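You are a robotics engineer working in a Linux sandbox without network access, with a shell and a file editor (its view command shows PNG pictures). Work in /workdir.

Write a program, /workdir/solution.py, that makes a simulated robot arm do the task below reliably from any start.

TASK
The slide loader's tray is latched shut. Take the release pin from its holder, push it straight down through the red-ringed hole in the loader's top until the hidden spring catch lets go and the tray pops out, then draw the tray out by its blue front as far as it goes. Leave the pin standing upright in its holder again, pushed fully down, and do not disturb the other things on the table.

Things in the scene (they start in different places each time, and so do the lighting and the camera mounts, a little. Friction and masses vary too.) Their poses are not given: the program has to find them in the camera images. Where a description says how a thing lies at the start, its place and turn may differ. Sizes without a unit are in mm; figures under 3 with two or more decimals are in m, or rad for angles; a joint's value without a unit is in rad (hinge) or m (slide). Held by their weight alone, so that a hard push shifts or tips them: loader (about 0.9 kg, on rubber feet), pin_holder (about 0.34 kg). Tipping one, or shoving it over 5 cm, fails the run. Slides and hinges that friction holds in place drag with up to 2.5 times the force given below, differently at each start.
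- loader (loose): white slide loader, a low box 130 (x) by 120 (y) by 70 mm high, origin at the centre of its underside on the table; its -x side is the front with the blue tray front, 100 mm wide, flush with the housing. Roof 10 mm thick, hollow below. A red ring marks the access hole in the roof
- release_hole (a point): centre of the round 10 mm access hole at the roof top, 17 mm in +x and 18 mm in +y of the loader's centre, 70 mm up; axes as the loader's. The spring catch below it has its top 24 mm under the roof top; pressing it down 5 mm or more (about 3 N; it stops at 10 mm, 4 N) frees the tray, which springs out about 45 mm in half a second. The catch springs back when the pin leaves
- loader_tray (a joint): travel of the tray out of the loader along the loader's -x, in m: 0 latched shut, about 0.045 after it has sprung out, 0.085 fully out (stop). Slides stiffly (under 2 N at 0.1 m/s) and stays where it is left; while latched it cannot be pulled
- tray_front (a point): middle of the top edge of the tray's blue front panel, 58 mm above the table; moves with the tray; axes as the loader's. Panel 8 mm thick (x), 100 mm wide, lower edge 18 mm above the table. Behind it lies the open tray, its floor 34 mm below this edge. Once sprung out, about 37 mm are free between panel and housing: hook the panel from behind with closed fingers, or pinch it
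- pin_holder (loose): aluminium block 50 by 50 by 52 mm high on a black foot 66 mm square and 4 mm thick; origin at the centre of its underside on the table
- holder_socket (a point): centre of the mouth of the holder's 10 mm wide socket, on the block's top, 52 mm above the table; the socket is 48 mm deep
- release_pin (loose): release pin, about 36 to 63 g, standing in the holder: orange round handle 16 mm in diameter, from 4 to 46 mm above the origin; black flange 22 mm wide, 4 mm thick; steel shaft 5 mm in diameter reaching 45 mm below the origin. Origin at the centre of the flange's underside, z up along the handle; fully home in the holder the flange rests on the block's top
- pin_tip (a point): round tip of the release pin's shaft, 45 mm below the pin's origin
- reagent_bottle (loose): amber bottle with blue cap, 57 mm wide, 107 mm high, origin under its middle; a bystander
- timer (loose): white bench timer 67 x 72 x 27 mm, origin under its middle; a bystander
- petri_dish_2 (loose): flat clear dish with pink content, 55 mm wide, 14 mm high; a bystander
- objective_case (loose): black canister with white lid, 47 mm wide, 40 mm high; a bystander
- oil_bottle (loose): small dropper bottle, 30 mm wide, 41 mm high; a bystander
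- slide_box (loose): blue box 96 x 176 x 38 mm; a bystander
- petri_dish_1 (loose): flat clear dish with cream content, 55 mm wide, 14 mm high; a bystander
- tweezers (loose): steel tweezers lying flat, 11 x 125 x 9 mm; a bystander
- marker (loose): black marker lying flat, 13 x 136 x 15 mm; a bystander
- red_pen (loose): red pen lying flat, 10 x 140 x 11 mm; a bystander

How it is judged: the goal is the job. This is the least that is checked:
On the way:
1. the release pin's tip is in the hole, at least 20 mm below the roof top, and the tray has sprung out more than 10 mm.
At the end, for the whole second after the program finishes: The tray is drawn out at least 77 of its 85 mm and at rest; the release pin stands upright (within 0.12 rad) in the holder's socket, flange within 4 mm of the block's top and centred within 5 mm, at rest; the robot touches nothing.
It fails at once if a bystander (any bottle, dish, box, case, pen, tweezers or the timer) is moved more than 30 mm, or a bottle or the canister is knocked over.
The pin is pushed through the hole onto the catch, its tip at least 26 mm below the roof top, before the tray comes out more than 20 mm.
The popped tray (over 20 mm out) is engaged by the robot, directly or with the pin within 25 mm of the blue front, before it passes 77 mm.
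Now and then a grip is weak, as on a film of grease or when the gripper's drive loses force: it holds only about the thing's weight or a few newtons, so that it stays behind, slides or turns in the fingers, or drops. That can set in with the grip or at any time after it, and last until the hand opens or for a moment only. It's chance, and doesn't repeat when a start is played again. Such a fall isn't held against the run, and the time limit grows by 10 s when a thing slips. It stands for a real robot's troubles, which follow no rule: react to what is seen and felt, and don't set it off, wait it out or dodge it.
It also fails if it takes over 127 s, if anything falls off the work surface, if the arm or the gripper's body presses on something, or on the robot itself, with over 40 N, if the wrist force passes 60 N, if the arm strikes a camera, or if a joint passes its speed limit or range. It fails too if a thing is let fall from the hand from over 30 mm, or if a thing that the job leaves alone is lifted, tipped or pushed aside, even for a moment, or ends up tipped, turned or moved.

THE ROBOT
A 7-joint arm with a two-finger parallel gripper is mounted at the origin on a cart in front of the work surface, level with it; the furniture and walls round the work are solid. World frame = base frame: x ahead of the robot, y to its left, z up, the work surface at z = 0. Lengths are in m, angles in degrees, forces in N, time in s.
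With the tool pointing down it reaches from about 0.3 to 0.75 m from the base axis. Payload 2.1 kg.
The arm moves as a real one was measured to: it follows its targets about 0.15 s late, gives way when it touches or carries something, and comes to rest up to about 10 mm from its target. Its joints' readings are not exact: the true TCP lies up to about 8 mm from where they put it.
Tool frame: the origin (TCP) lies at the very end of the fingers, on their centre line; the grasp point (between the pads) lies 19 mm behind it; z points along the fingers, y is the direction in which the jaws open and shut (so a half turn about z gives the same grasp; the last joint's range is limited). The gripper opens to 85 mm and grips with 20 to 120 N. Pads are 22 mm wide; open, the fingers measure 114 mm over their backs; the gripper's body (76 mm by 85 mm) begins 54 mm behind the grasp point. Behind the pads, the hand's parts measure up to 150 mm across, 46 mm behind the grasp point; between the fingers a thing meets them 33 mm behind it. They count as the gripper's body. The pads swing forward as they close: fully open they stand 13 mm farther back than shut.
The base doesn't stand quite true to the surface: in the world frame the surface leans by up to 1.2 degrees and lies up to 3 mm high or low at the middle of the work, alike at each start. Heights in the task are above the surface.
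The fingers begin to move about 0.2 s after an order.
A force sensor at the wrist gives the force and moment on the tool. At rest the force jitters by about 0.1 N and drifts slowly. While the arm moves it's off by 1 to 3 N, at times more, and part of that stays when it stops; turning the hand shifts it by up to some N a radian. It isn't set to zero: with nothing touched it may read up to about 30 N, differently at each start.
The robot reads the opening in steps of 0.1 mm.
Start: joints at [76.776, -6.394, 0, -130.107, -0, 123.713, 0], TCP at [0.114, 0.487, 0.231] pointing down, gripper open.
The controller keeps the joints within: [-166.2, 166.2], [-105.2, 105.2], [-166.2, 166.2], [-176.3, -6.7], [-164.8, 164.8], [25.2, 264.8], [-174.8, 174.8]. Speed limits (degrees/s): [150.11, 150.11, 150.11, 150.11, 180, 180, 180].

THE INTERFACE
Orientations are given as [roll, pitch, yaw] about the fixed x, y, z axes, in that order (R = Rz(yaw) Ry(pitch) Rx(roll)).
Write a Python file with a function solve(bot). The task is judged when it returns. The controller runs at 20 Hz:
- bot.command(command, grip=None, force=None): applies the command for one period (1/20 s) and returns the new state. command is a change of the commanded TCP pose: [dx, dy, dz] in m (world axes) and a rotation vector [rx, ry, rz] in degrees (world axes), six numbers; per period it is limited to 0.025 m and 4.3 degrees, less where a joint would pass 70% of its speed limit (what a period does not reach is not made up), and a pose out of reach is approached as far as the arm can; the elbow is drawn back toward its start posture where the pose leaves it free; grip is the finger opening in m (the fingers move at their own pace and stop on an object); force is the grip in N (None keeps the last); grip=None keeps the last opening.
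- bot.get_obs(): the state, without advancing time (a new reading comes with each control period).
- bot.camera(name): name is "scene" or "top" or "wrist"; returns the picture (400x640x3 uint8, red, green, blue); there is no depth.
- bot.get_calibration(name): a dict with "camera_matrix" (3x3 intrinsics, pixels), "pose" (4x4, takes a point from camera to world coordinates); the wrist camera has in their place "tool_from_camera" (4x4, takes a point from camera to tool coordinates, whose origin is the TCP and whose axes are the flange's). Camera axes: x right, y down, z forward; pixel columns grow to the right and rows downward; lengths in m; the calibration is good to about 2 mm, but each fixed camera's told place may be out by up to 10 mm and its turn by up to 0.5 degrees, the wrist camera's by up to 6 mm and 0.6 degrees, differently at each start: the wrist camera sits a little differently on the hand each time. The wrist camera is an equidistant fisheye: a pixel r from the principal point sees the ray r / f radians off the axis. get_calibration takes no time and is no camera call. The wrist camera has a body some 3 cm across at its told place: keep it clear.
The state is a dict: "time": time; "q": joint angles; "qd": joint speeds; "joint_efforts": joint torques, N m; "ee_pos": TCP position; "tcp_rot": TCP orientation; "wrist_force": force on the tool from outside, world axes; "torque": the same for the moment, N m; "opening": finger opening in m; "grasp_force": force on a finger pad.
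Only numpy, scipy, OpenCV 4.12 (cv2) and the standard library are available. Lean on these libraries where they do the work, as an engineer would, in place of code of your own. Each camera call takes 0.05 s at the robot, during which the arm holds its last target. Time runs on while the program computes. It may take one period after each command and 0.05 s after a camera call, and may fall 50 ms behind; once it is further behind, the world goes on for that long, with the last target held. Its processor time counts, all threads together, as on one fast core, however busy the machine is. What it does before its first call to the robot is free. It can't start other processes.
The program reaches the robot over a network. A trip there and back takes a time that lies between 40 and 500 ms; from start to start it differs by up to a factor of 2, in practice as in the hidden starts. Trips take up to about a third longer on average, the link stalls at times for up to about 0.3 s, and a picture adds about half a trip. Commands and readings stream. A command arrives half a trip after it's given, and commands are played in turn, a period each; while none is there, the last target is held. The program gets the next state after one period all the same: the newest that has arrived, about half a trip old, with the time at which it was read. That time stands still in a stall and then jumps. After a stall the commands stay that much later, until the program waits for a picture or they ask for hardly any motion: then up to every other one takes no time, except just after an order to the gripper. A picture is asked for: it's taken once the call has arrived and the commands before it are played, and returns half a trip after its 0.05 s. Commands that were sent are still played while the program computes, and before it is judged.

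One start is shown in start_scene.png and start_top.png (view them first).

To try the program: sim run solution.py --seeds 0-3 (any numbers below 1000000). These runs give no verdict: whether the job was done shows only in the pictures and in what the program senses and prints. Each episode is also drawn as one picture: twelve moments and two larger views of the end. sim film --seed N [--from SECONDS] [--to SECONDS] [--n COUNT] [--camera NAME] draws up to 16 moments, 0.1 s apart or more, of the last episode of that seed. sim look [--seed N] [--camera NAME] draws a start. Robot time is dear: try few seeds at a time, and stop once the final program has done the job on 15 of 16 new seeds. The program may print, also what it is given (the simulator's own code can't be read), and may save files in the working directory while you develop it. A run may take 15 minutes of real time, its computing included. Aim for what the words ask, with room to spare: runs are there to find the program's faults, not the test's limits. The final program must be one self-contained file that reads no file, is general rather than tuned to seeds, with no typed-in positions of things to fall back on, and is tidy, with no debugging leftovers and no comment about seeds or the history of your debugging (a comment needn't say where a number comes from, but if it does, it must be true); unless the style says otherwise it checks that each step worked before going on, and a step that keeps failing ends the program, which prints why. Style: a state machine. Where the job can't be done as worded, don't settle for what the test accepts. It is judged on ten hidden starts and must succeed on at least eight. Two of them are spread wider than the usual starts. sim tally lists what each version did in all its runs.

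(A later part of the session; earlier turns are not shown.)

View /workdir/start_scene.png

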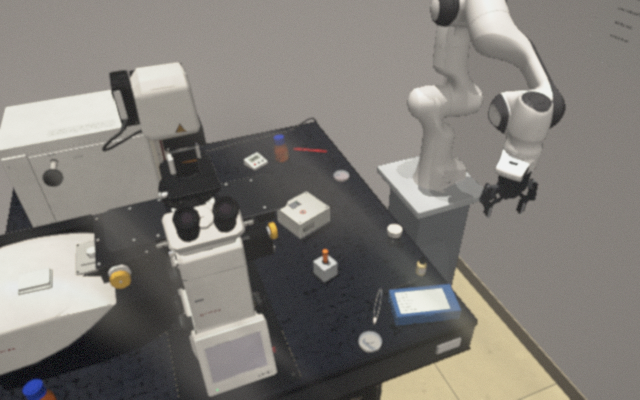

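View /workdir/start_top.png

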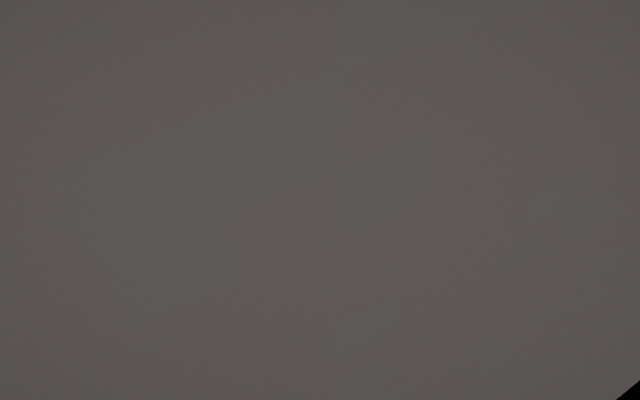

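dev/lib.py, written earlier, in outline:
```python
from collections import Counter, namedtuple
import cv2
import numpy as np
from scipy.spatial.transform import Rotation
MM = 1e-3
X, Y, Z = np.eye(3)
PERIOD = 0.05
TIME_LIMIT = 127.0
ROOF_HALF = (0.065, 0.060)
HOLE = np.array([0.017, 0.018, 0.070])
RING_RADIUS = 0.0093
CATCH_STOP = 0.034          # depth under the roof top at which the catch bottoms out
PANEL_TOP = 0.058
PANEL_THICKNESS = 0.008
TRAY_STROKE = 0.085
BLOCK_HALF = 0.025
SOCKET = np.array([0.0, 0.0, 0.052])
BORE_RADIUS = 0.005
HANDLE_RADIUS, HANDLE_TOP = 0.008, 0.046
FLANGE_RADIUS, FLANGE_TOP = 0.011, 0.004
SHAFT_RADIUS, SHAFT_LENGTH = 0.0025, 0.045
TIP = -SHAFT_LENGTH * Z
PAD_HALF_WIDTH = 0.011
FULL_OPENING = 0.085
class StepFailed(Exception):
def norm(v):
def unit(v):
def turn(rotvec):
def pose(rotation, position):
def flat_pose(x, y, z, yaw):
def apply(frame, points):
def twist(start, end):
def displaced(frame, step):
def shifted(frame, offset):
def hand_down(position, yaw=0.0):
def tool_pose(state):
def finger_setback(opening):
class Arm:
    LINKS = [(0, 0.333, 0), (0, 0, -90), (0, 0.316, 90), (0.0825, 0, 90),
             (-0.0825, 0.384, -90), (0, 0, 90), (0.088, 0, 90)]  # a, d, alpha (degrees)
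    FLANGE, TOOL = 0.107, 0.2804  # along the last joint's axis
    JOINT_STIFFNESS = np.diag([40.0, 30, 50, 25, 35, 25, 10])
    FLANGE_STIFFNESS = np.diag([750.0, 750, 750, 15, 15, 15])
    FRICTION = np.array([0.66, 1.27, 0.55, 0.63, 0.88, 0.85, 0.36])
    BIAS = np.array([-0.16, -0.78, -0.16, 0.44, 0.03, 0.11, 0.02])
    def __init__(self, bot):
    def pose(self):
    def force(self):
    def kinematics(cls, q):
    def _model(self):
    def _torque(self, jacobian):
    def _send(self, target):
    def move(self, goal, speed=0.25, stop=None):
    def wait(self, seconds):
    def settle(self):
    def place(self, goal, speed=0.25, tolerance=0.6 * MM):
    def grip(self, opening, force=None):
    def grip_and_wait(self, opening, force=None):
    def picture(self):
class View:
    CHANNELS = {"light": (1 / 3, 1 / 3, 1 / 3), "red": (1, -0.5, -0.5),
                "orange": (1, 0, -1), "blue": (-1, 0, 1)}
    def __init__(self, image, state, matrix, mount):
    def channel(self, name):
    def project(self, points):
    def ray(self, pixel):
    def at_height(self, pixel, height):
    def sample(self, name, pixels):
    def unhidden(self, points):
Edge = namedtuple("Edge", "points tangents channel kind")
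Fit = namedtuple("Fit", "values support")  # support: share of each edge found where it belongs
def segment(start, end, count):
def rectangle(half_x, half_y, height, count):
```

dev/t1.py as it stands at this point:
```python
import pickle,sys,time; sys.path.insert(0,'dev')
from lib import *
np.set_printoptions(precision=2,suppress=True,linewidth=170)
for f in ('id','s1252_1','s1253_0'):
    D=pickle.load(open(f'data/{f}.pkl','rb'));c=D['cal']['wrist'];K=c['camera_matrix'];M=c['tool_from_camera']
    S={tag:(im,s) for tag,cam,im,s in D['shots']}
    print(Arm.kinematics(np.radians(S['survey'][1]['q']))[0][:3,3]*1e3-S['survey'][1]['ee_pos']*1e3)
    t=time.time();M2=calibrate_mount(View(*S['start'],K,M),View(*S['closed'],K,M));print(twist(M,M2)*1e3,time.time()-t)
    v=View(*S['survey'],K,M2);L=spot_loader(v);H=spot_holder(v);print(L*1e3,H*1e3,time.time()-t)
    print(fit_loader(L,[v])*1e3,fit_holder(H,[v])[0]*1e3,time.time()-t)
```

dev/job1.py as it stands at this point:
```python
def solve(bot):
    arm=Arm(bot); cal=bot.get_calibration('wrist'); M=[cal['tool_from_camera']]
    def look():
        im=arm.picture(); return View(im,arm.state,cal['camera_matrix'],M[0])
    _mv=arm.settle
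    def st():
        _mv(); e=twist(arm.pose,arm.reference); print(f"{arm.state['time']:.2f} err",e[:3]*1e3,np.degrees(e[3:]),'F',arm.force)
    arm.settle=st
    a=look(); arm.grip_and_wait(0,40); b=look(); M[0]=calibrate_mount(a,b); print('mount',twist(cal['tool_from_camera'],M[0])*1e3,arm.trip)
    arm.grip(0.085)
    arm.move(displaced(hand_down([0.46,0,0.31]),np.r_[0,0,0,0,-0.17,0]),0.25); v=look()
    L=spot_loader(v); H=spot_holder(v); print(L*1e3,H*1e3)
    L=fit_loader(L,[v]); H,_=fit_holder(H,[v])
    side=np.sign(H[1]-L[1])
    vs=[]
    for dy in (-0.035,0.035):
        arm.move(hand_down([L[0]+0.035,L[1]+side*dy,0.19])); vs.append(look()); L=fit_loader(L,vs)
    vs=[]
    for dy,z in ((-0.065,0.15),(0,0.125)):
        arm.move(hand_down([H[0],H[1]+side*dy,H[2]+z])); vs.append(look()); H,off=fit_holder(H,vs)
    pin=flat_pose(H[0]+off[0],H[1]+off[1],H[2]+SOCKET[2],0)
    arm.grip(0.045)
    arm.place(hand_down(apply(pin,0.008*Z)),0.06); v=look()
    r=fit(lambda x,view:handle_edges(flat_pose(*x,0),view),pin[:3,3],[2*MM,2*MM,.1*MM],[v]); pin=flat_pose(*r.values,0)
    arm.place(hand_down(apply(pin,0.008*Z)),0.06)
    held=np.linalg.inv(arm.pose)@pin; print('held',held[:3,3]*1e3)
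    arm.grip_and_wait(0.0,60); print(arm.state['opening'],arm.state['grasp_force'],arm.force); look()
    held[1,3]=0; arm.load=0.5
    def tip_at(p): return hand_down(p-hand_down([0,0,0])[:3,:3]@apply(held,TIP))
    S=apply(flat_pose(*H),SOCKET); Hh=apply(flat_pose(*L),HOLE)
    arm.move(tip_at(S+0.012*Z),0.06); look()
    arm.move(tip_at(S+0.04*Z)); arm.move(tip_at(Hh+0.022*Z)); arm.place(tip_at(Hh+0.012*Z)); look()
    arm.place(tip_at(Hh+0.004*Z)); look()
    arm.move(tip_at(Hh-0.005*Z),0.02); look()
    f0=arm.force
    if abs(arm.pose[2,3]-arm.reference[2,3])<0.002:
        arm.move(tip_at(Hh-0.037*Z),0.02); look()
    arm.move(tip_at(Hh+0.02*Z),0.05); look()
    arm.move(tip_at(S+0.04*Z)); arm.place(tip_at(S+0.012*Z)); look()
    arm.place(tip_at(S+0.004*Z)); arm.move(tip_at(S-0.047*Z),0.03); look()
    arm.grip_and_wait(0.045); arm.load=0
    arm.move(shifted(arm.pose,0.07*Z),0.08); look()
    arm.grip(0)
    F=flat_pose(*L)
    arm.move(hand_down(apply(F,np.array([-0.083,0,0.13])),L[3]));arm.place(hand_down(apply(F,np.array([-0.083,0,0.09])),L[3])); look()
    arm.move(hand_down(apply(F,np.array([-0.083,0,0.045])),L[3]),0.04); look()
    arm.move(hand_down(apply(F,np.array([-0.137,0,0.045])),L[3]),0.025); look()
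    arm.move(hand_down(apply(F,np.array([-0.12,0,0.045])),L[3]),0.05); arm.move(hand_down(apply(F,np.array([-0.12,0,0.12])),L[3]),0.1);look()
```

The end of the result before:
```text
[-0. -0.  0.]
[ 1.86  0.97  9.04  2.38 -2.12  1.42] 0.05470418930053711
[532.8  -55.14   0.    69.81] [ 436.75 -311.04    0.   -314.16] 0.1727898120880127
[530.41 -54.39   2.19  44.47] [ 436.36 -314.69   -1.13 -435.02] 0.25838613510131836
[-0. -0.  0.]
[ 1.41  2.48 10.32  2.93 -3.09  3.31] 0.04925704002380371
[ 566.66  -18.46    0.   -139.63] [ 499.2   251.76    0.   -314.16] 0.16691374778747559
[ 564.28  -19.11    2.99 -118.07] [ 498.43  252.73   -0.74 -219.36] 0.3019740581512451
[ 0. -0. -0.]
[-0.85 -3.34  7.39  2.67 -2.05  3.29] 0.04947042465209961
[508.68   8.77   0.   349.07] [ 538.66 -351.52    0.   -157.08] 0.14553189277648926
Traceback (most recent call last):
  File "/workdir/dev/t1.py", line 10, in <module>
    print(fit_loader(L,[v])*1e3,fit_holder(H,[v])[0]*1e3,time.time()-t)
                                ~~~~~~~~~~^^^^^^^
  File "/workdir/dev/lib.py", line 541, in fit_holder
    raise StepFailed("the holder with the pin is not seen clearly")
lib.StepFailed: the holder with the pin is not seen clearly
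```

```bash
cd /workdir; sed -i 's/L=fit_loader(L,\[v\]); H,_=fit_holder(H,\[v\])/L=fit_loader(L,[v])/' dev/job1.py; cat dev/lib.py dev/job1.py dev/log.py > dev/try.py; sim run dev/try.py --seeds 1
cat > dev/show.py <<'E'
import pickle,sys,cv2,numpy as np
f=sys.argv[1];D=pickle.load(open(f'data/{f}.pkl','rb'))
mode=sys.argv[2]; idx=[int(a) for a in sys.argv[3:]] or range(len(D['shots']))
out=[]
for i in idx:
    n,im,s=D['shots'][i]; im=im[:,:,::-1]
    x0,y0,w,h,sc={'f':(0,0,640,400,1),'z':(200,160,160,160,3),'m':(140,100,280,240,2)}[mode[0]]
    im=cv2.resize(im[y0:y0+h,x0:x0+w],None,fx=sc,fy=sc,interpolation=cv2.INTER_CUBIC)
    if 'n' not in mode:
      for k,pts,*_ in D['fits']:
        if k==i:
            for P in pts:
                for u in P: cv2.circle(im,tuple(np.round((u-[x0,y0]+.5)*sc-.5).astype(int)),1 if sc>1 else 0,(0,255,0),-1)
    cv2.putText(im,f"{i} t={s['time']:.1f}",(3,14),0,.5,(0,200,255)); out.append(im)
c=1920//out[0].shape[1]
while len(out)%c: out.append(0*out[0])
cv2.imwrite('m.png',np.vstack([np.hstack(out[i:i+c]) for i in range(0,len(out),c)]))
E
```

```text
seed 1: ran (62.96 s, 0.1 s of it while the program computed)
  peaks (forces smoothed over 0.04 s; joint_speed as a share of its limit): {'wrist_N': 3.82, 'joint_speed': 0.36}
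  printed:
       fit#1 calibrate_mount [ 0.85  3.31 -7.38 -2.64  2.13 -3.2 ] [1. 1. 1.]
    mount [-0.86 -3.34  7.37  2.64 -2.13  3.2 ] 0.1923076923076923
    5.25 err [-1.11  4.55 -0.21] [1.2  0.23 0.88] F [-0.92 -6.66 -3.49]
    [508.62  12.51   0.   279.25] [ 542.   -347.82    0.      0.  ]
       fit#2 fit_loader [509.69  11.77   1.12 340.82] [1. 1.]
    7.36 err [-7.67 -0.55  3.3 ] [ 0.09  0.88 -0.11] F [-1.12 -6.91 -3.08]
       fit#3 fit_loader [508.07  15.22  -1.78 345.47] [1. 1.]
    9.13 err [0.19 0.67 0.25] [-0.13 -0.25 -0.06] F [-0.78 -6.87 -3.11]
       fit#4 fit_loader [508.45  14.8   -3.1  344.04] [0.91 1.  ]
    11.43 err [-0.92 -1.02  0.68] [-0.23 -0.03 -0.08] F [-0.64 -6.94 -3.39]
       fit#5 fit_holder [ 544.24 -346.97   -7.37 -124.52   -0.2     0.01] [0.88 0.62 1.   0.75]
    13.87 err [-4.11 -1.51  1.63] [-0.73  0.92  0.13] F [-0.61 -6.81 -3.27]
       fit#6 fit_holder [ 544.   -346.57   -6.55 -121.51   -0.4     0.17] [0.88 0.81 0.93 0.5 ]
    16.01 err [1.37 0.68 0.99] [ 0.73 -0.46 -0.03] F [-0.83 -6.83 -3.11]
    16.80 err [-0.64 -0.86  0.35] [-0.19  0.12  0.2 ] F [-0.85 -6.89 -3.16]
    17.57 err [-0.11 -0.08  0.38] [ 0.2  -0.15 -0.46] F [-0.67 -6.83 -3.15]
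       fit#7 solve [ 545.11 -345.99   45.45] [0.94 0.67 1.  ]
    18.65 err [ 0.11 -0.48 -0.31] [ 0.19 -0.09 -0.1 ] F [-0.76 -6.81 -3.23]
    held [0.12 0.45 8.31]
    0.017157000000000002 58.759446144104004 [-0.75 -6.98 -2.75]
    21.42 err [-0.14  0.12 -0.8 ] [ 0.01 -0.08  0.01] F [-0.62 -6.8  -3.8 ]
    24.76 err [0.29 0.75 1.56] [ 0.16 -0.03  0.11] F [-0.52 -6.7  -3.68]
    25.52 err [-0.4   0.48  0.44] [-0.01 -0.08  0.04] F [-0.75 -6.79 -3.73]
    26.22 err [-0.3  -0.29  0.07] [ 0.1  -0.04 -0.09] F [-0.6  -6.88 -3.73]
    27.57 err [0.51 1.12 1.23] [-0.12 -0.01  0.03] F [-0.83 -6.83 -3.66]
    28.57 err [ 0.02 -0.97  0.15] [-0.   -0.07 -0.08] F [-0.65 -7.06 -3.74]
    29.32 err [-0.25  2.17  0.16] [ 0.07 -0.05  0.15] F [-0.72 -6.82 -3.79]
    30.07 err [-0.17 -1.38  0.1 ] [-0.03 -0.02 -0.07] F [-0.57 -6.92 -3.52]
    31.49 err [0.01 1.19 0.26] [-0.    0.06  0.21] F [-0.79 -6.38 -3.5 ]
    34.00 err [-0.14 -0.37 -3.25] [-0.02  0.17  0.05] F [-1.07 -7.06 -0.1 ]
    36.07 err [-0.18 -0.04 -0.75] [ 0.05 -0.07  0.01] F [-0.73 -6.75 -3.66]
    40.27 err [-3.07 -3.79  4.34] [-1.13  0.88  0.09] F [-0.77 -7.02 -3.56]
    41.24 err [-0.08  0.5   0.16] [ 0.29 -0.29 -0.07] F [-0.58 -6.91 -3.7 ]
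    42.75 err [-0.44 -1.72  1.1 ] [-0.22  0.17  0.02] F [-0.76 -6.85 -3.58]
    43.51 err [ 0.12 -0.02  0.13] [ 0.16 -0.11 -0.05] F [-0.74 -6.66 -3.55]
    45.66 err [ 0.08 -1.35 -2.34] [-0.09  0.08 -0.03] F [-0.85 -6.77 -2.12]
    48.41 err [ 0.03  0.06 -1.81] [ 0.03 -0.11 -0.06] F [-0.5  -6.98 -3.02]
    51.54 err [-0.26  1.55  3.21] [0.2  0.1  0.07] F [-0.36 -7.16 -2.96]
    52.45 err [-0.62 -0.23 -0.47] [ 0.1  -0.05  0.01] F [-0.2  -7.17 -3.09]
    53.14 err [-0.18  2.02 -0.17] [-0.01 -0.06  0.04] F [-0.34 -6.94 -2.99]
    53.90 err [-0.15 -1.46  0.13] [-0.03  0.01 -0.01] F [-0.45 -7.38 -3.11]
    56.08 err [1.15 2.26 0.47] [0.04 0.08 0.07] F [-0.32 -7.04 -2.94]
    59.02 err [-4.28 -1.02  0.37] [-0.03  0.46 -0.02] F [ 2.75 -6.3  -5.42]
    61.15 err [-0.    0.85 -4.76] [ 0.06  0.13 -0.07] F [-0.22 -7.13 -3.13]
    saved r17193_1663
seed 1 drawn, picture: /workdir/pics/film_5_1.png
1 run
```

```bash
cd /workdir; python3 dev/show.py r17193_1663 f; mv m.png m0.png;  python3 dev/show.py r17193_1663 z 4 5 6 7 8 9 10 11 12 13 14 15 16 17 18 19
```

View /workdir/m0.png

View /workdir/m.png

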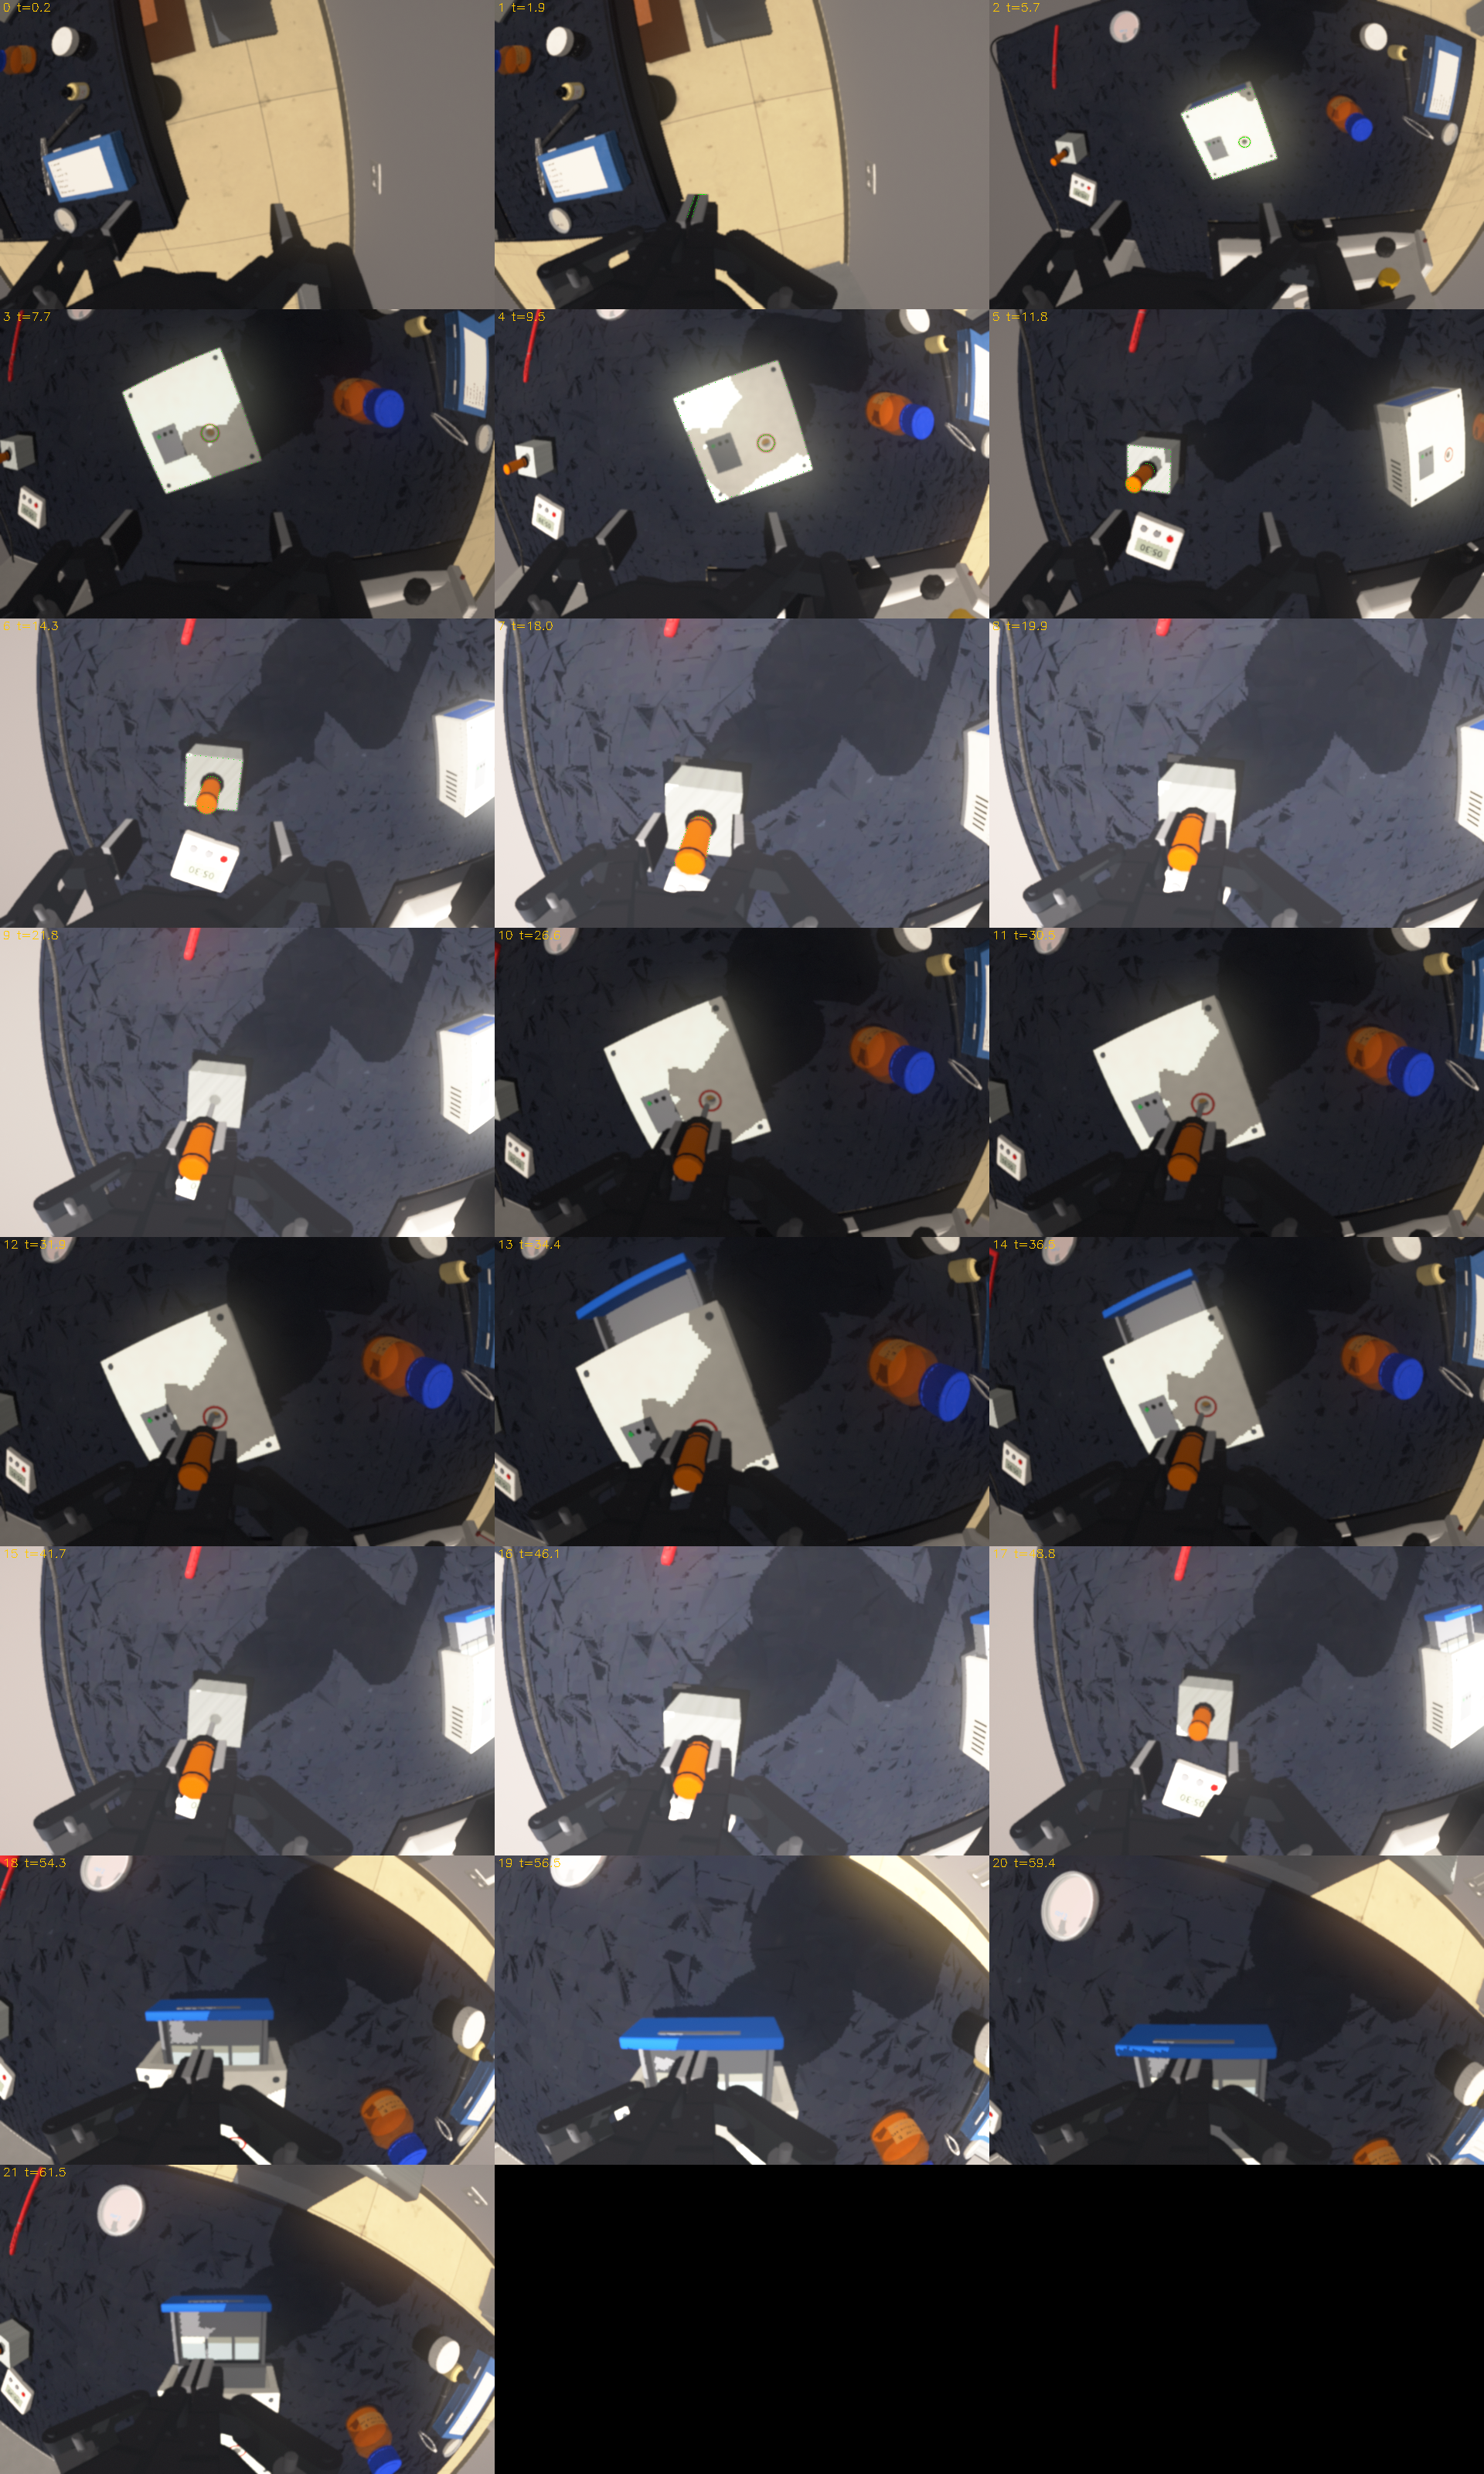

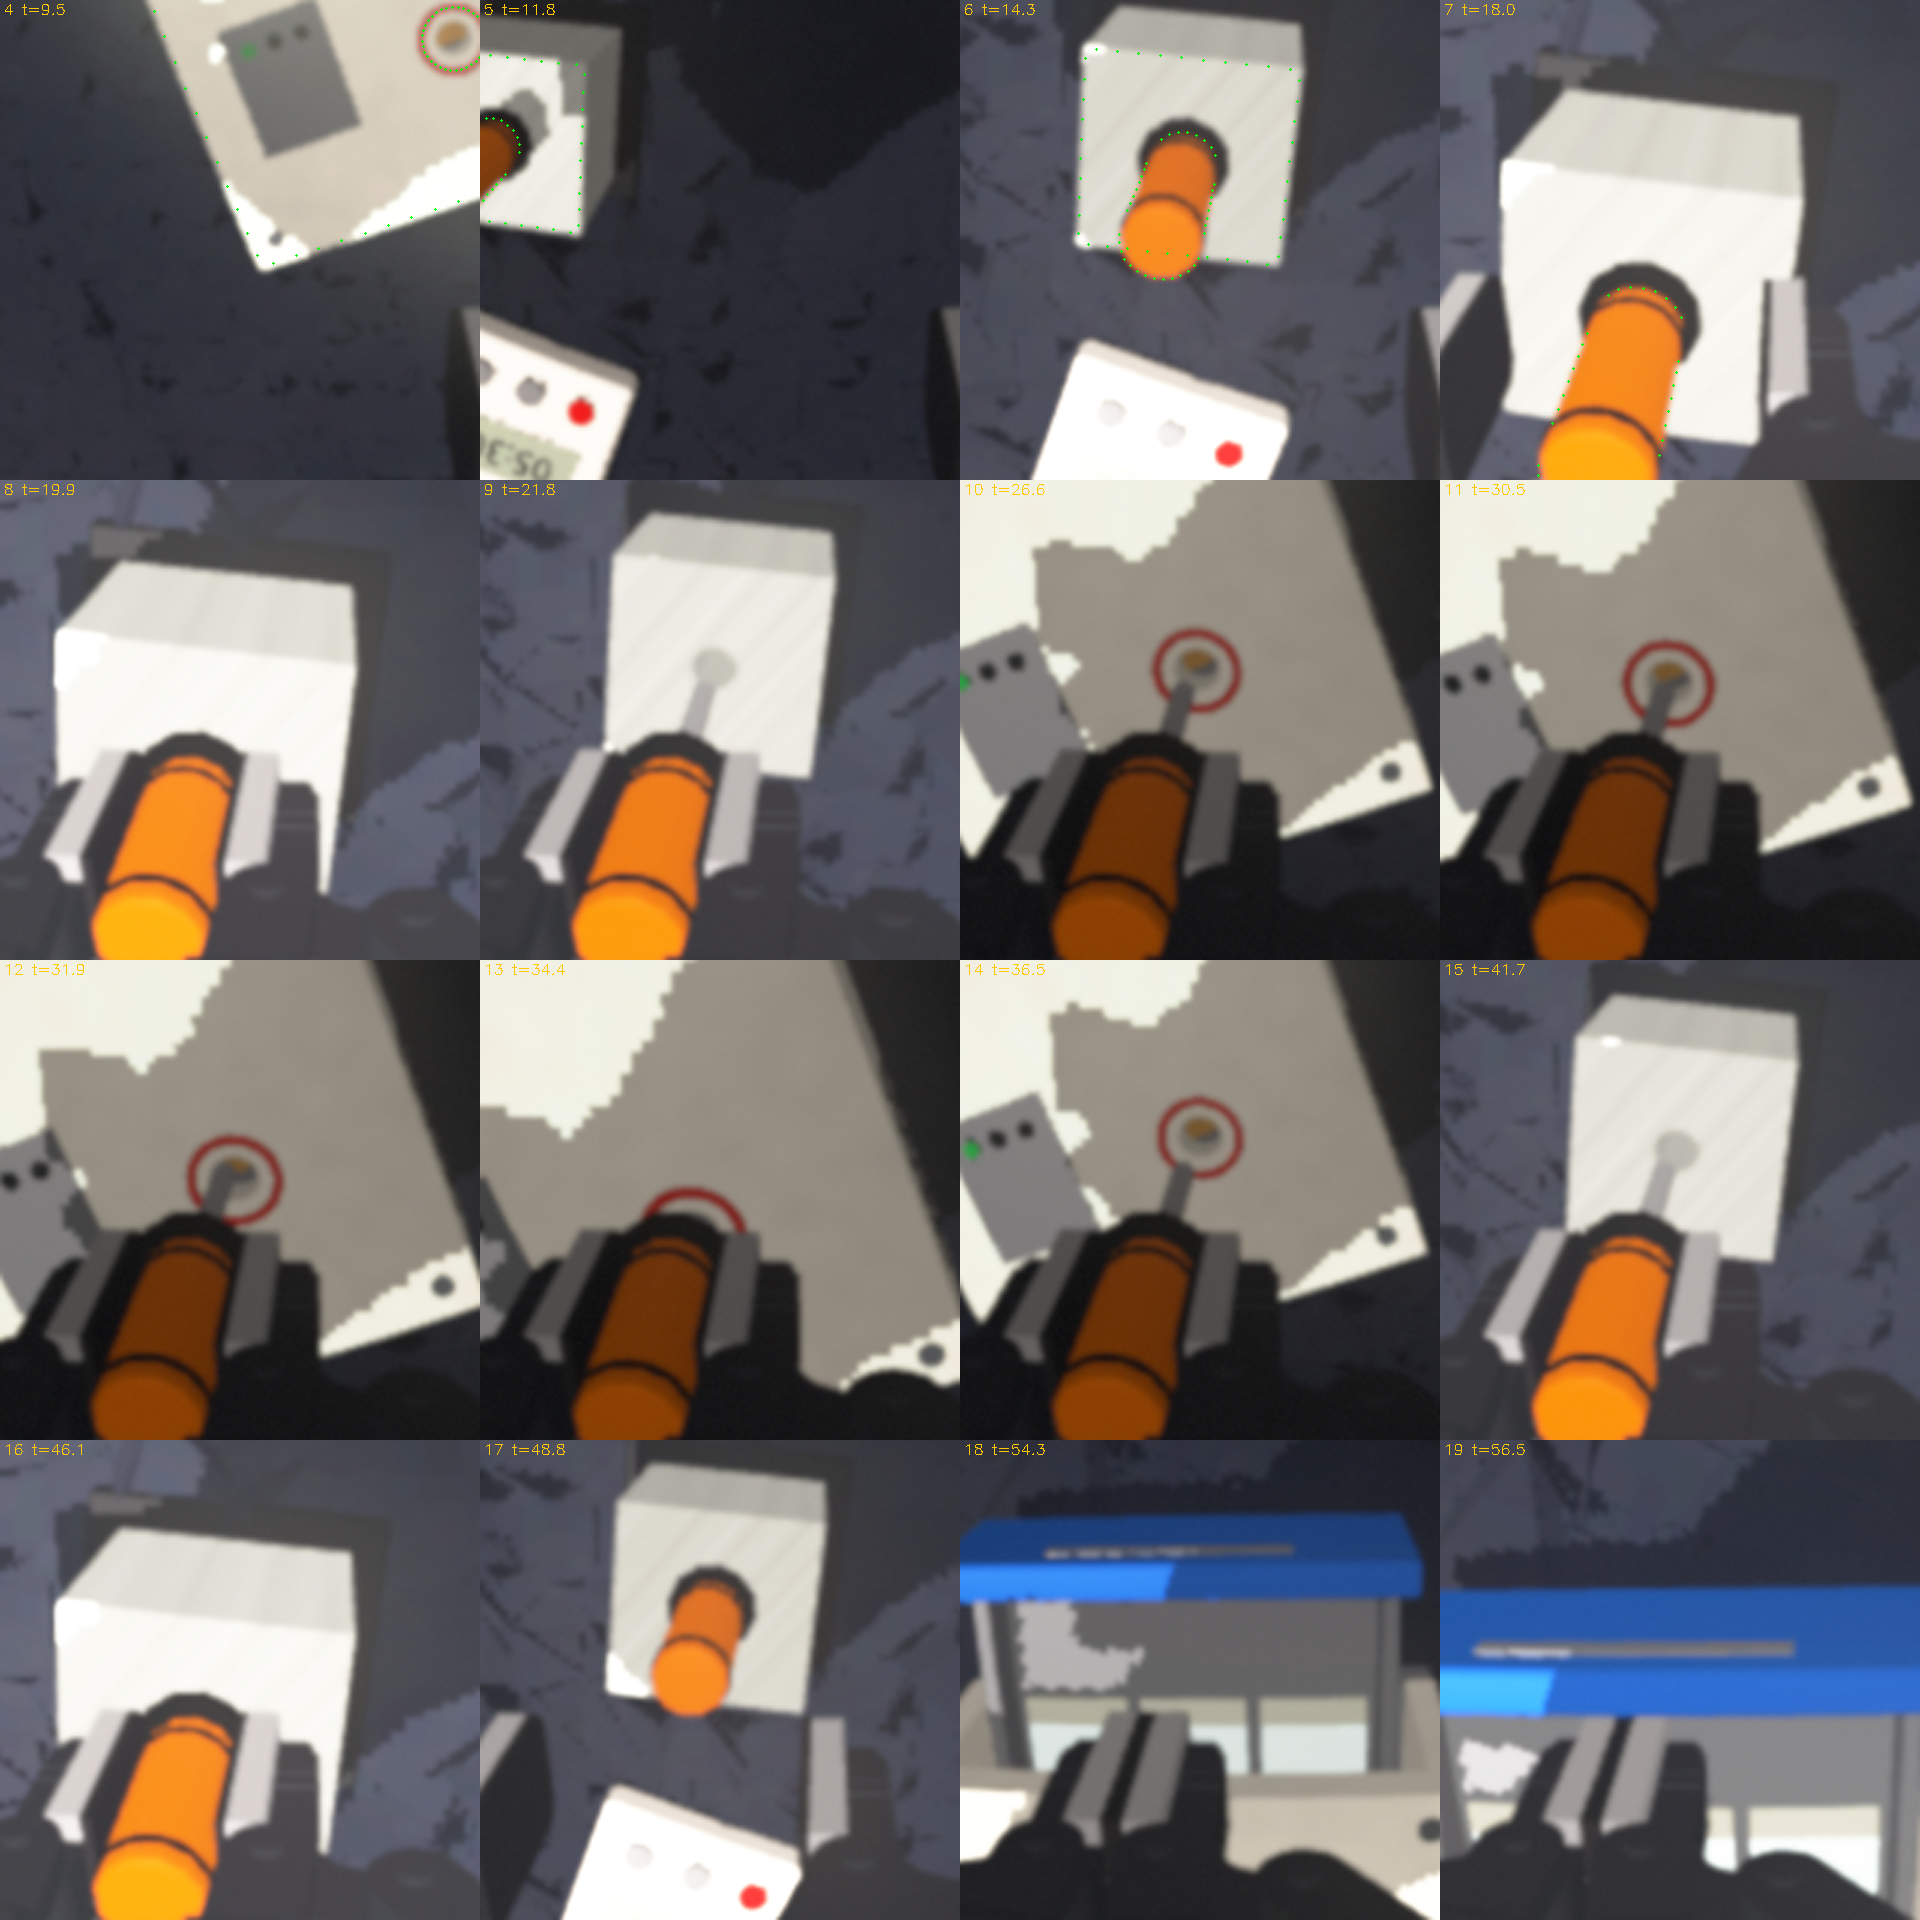

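```bash
cd /workdir; cat > dev/fr.py <<'E'
import pickle,sys; sys.path.insert(0,'dev')
from lib import *
np.set_printoptions(precision=2,suppress=True,linewidth=200)
D=pickle.load(open(f'data/{sys.argv[1]}.pkl','rb'));L=D['log']
T=tool_pose(D['shots'][0][2]);Ts=[]
for c,g,s,ref in L:
    T=displaced(T,np.r_[c[:3],np.radians(c[3:])]);Ts.append(T)
z=[norm(l[0])<1e-6 for l in L];q0=L[0][2]['q']
for i in range(6,len(L)-1):
    if all(z[i-5:i+1]) and not z[i+1]:
        s=L[i][2];_,J,F=Arm.kinematics(np.radians(s['q']));K=Arm.JOINT_STIFFNESS+F.T@Arm.FLANGE_STIFFNESS@F
        sp=K@np.linalg.pinv(J)@twist(tool_pose(s),Ts[i])
        print(f"{s['time']:.1f}",'q',s['q'][[0,1,2]].round(1),'dq',(s['q']-q0)[[0,2,4,6]],'spr',sp[[0,2,4,6]],'eff',s['joint_efforts'][[0,2]],'| dq',(s['q']-q0)[[1,3,5]],sp[[1,3,5]],'err',twist(tool_pose(s),L[i][3])[:3]*1e3);q0=s['q']
E
python3 dev/fr.py r17193_1663
```

```text
1.5 q [76.8 -6.4 -0. ] dq [-0. -0.  0. -0.] spr [ 0.01  0.01 -0.   -0.  ] eff [-0.02 -0.13] | dq [ 0.  0. -0.] [-0.01  0.    0.  ] err [-0.04 -0.   -0.03]
5.2 q [ 18.9 -26.  -17.1] dq [-57.83 -17.06 -11.07   9.03] spr [-0.09 -0.67  0.35 -0.04] eff [-1.22  3.86] | dq [-19.58  -8.83  -0.23] [0.39 0.89 1.  ] err [-1.11  4.55 -0.21]
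7.4 q [14.5  5.2 -9.7] dq [-4.46  7.39 11.99 -4.84] spr [-0.31 -0.09  1.01 -0.35] eff [-1.26  0.25] | dq [31.2  15.58  5.93] [-1.52  0.98 -0.1 ] err [-7.67 -0.55  3.3 ]
9.1 q [ 6.5  3.9 -8.8] dq [-7.97  0.84 -0.   -7.08] spr [-0.55 -0.45  0.72 -0.27] eff [-1.39  0.33] | dq [-1.29 -0.86 -1.53] [-2.25 -0.19 -0.65] err [0.19 0.67 0.25]
11.4 q [-16.6  18.1 -11.6] dq [-23.16  -2.74   3.92 -27.88] spr [-1.23 -0.68  0.46 -0.23] eff [-1.55 -1.3 ] | dq [14.17 12.8   1.1 ] [ 0.07  1.14 -0.75] err [-0.92 -1.02  0.68]
13.9 q [-27.3  26.   -5.8] dq [-10.63   5.73   0.    -4.74] spr [-0.71 -0.66 -0.25 -0.21] eff [-1.65 -0.62] | dq [7.92 7.05 1.62] [-0.36  1.23  0.58] err [-4.11 -1.51  1.63]
16.0 q [-28.4  31.5  -4.2] dq [-1.18  1.62 -2.85  1.98] spr [-0.46 -0.9  -0.11  0.25] eff [-1.69 -0.4 ] | dq [ 5.52 -1.54  6.79] [-0.08  0.43  0.99] err [1.37 0.68 0.99]
16.8 q [-30.8  31.5  -1.8] dq [-2.31  2.38 -0.23  0.11] spr [-0.98  0.28  0.62 -0.38] eff [-1.48  0.45] | dq [ 0.    0.23 -0.17] [-1.18  1.14 -0.73] err [-0.64 -0.86  0.35]
17.6 q [-30.9  31.5  -1.7] dq [-0.12  0.19 -0.85  0.  ] spr [-0.34 -0.84 -0.67 -0.18] eff [-0.89 -0.41] | dq [ 0.  0. -0.] [-2.28  0.08 -0.21] err [-0.11 -0.08  0.38]
19.5 q [-31.1  31.5  -1.3] dq [-0.25  0.37 -0.03  0.55] spr [-1.1  -0.2   1.12  0.33] eff [-1.67  0.53] | dq [ 0.02  0.22 -0.19] [ 0.85  0.88 -0.74] err [-0.27 -0.54 -0.68]
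21.4 q [-31.4  26.1  -1.2] dq [-0.29  0.1  -0.25 -0.02] spr [-1.05 -1.08 -0.63 -0.39] eff [-1.65 -0.27] | dq [-5.46  0.76 -6.27] [-1.99  0.97 -0.69] err [-0.14  0.12 -0.8 ]
24.8 q [-5.8  5.5  9.9] dq [25.63 11.1  -2.27 38.28] spr [ 0.13 -0.11 -0.76  0.32] eff [ 0.59 -0.41] | dq [-20.54 -27.53   6.92] [-0.44  0.63  1.05] err [0.29 0.75 1.56]
25.5 q [-4.   5.5  8. ] dq [ 1.82 -1.85  0.53 -0.5 ] spr [-0.02  0.3   0.91 -0.34] eff [ 0.72 -0.46] | dq [-0.02  0.22 -0.25] [-2.59  1.24 -0.66] err [-0.4   0.48  0.44]
26.2 q [-2.2  5.4  6.4] dq [ 1.79 -1.66  0.09 -0.06] spr [-0.03  0.01  0.28  0.2 ] eff [ 0.62 -0.59] | dq [-0.08 -0.03 -0.  ] [-2.66 -0.09  1.02] err [-0.3  -0.29  0.07]
27.6 q [-0.9  6.2  4.8] dq [ 1.31 -1.55  0.41 -0.41] spr [-0.14  0.16  0.81 -0.31] eff [ 0.63 -0.63] | dq [ 0.81 -0.55  1.41] [-0.3   0.5   1.05] err [0.51 1.12 1.23]
28.6 q [0.8 6.2 3.4] dq [ 1.69 -1.42  0.06  0.12] spr [ 0.17 -0.14 -0.83  0.39] eff [ 0.67 -0.69] | dq [-0.    0.23 -0.28] [-2.43  1.26 -0.65] err [ 0.02 -0.97  0.15]
29.3 q [1.1 6.2 2.8] dq [ 0.31 -0.63 -0.   -0.09] spr [ 0.06  0.22  0.17 -0.31] eff [ 0.69 -0.64] | dq [-0.    0.    0.01] [-2.53 -0.01  1.04] err [-0.25  2.17  0.16]
30.1 q [1.6 6.2 2.6] dq [ 0.51 -0.15  0.17  0.  ] spr [-0.19  0.02  0.86  0.07] eff [ 0.66 -0.74] | dq [-0.   -0.    0.04] [-2.59 -0.09  1.05] err [-0.17 -1.38  0.1 ]
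31.5 q [2.1 7.1 1.8] dq [ 0.51 -0.79  0.02  0.  ] spr [-0.11 -0.31 -0.88 -0.15] eff [ 0.36 -1.06] | dq [ 0.91 -0.44  1.44] [0.13 0.1  1.01] err [0.01 1.19 0.26]
34.0 q [ 2.9 10.5  1.2] dq [ 0.79 -0.63 -0.    0.  ] spr [ 0.46 -0.11 -0.87  0.29] eff [ 0.72 -0.59] | dq [ 3.32 -0.7   4.13] [ 1.74 -0.93  0.9 ] err [-0.14 -0.37 -3.25]
36.1 q [3.  4.5 1.1] dq [ 0.09 -0.08  0.17 -0.17] spr [-0.55 -0.32  0.97 -0.35] eff [-0.24 -0.85] | dq [-5.99  1.8  -8.04] [-2.03  0.98 -0.66] err [-0.18 -0.04 -0.75]
40.3 q [-27.9  26.5  -5.1] dq [-30.88  -6.25   5.15 -39.93] spr [-0.59 -0.72 -0.35 -0.21] eff [-1.7  -0.52] | dq [22.08 26.73 -4.64] [-2.04  1.48  1.02] err [-3.07 -3.79  4.34]
41.2 q [-28.5  26.2  -4.4] dq [-0.6   0.77 -2.94  1.88] spr [-0.1  -0.86 -0.48  0.33] eff [-1.16 -0.31] | dq [-0.3   0.3  -0.71] [-2.49  1.15 -0.68] err [-0.08  0.5   0.16]
42.8 q [-30.4  26.8  -2.3] dq [-1.91  2.08 -0.26  0.2 ] spr [-1.16 -0.15  0.67 -0.34] eff [-1.67  0.21] | dq [ 0.53 -0.59  1.28] [-0.36  0.61  1.03] err [-0.44 -1.72  1.1 ]
43.5 q [-30.6  26.8  -2.1] dq [-0.2   0.21 -0.77  0.43] spr [ 0.13 -0.84 -0.68  0.36] eff [-0.43 -0.22] | dq [-0.    0.17 -0.2 ] [-1.07  1.36 -0.69] err [ 0.12 -0.02  0.13]
46.9 q [-31.7  31.4  -0.8] dq [-1.13  1.27 -0.08  0.06] spr [-1.25  0.02  0.7  -0.31] eff [-1.69  0.66] | dq [ 4.65 -0.78  5.48] [ 0.77 -0.02  0.99] err [-0.1  -1.58 -1.14]
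48.4 q [-31.8  24.8  -0.8] dq [-0.04  0.04 -0.35  0.21] spr [ 0.32 -0.66 -0.79  0.38] eff [-0.06 -0.1 ] | dq [-6.62  1.29 -7.99] [-1.14  0.48 -0.72] err [ 0.03  0.06 -1.81]
51.5 q [-11.3  -1.5   9.5] dq [20.42 10.26 -0.45 11.31] spr [ 0.01  0.11 -0.83  0.38] eff [ 0.69 -1.11] | dq [-26.3  -45.95  19.84] [-0.73  0.82  0.84] err [-0.26  1.55  3.21]
52.5 q [-8.7 -1.9  7.1] dq [ 2.62 -2.42  0.15  0.02] spr [ 0.18  0.03  1.   -0.37] eff [ 0.72 -1.06] | dq [-0.44  0.26 -0.87] [-1.92  0.7  -0.74] err [-0.62 -0.23 -0.47]
53.1 q [-7.5 -1.9  5.5] dq [ 1.2  -1.55  0.11 -0.42] spr [ 0.24  0.11  0.95 -0.34] eff [ 0.7  -1.06] | dq [ 0.   -0.06  0.05] [-1.87 -0.37  0.98] err [-0.18  2.02 -0.17]
53.9 q [-6.3 -1.9  4.8] dq [ 1.19 -0.74  0.    0.4 ] spr [-0.06 -0.02  0.12  0.37] eff [ 0.68 -1.08] | dq [-0.   -0.09  0.15] [-1.93 -0.37  0.97] err [-0.15 -1.46  0.13]
56.1 q [-4.9  5.3  2.7] dq [ 1.44 -2.08 -1.09  0.41] spr [ 0.29 -0.21 -0.91  0.39] eff [ 0.68 -0.77] | dq [ 7.21 -0.57  7.83] [0.31 0.28 0.98] err [1.15 2.26 0.47]
59.0 q [-4.6 -0.5  0.1] dq [ 0.29 -2.66  0.91 -3.29] spr [-1.13 -1.22  0.85 -0.34] eff [-1.32 -1.11] | dq [-5.8  -8.4   2.98] [-2.04 -1.49  0.4 ] err [-4.28 -1.02  0.37]
```

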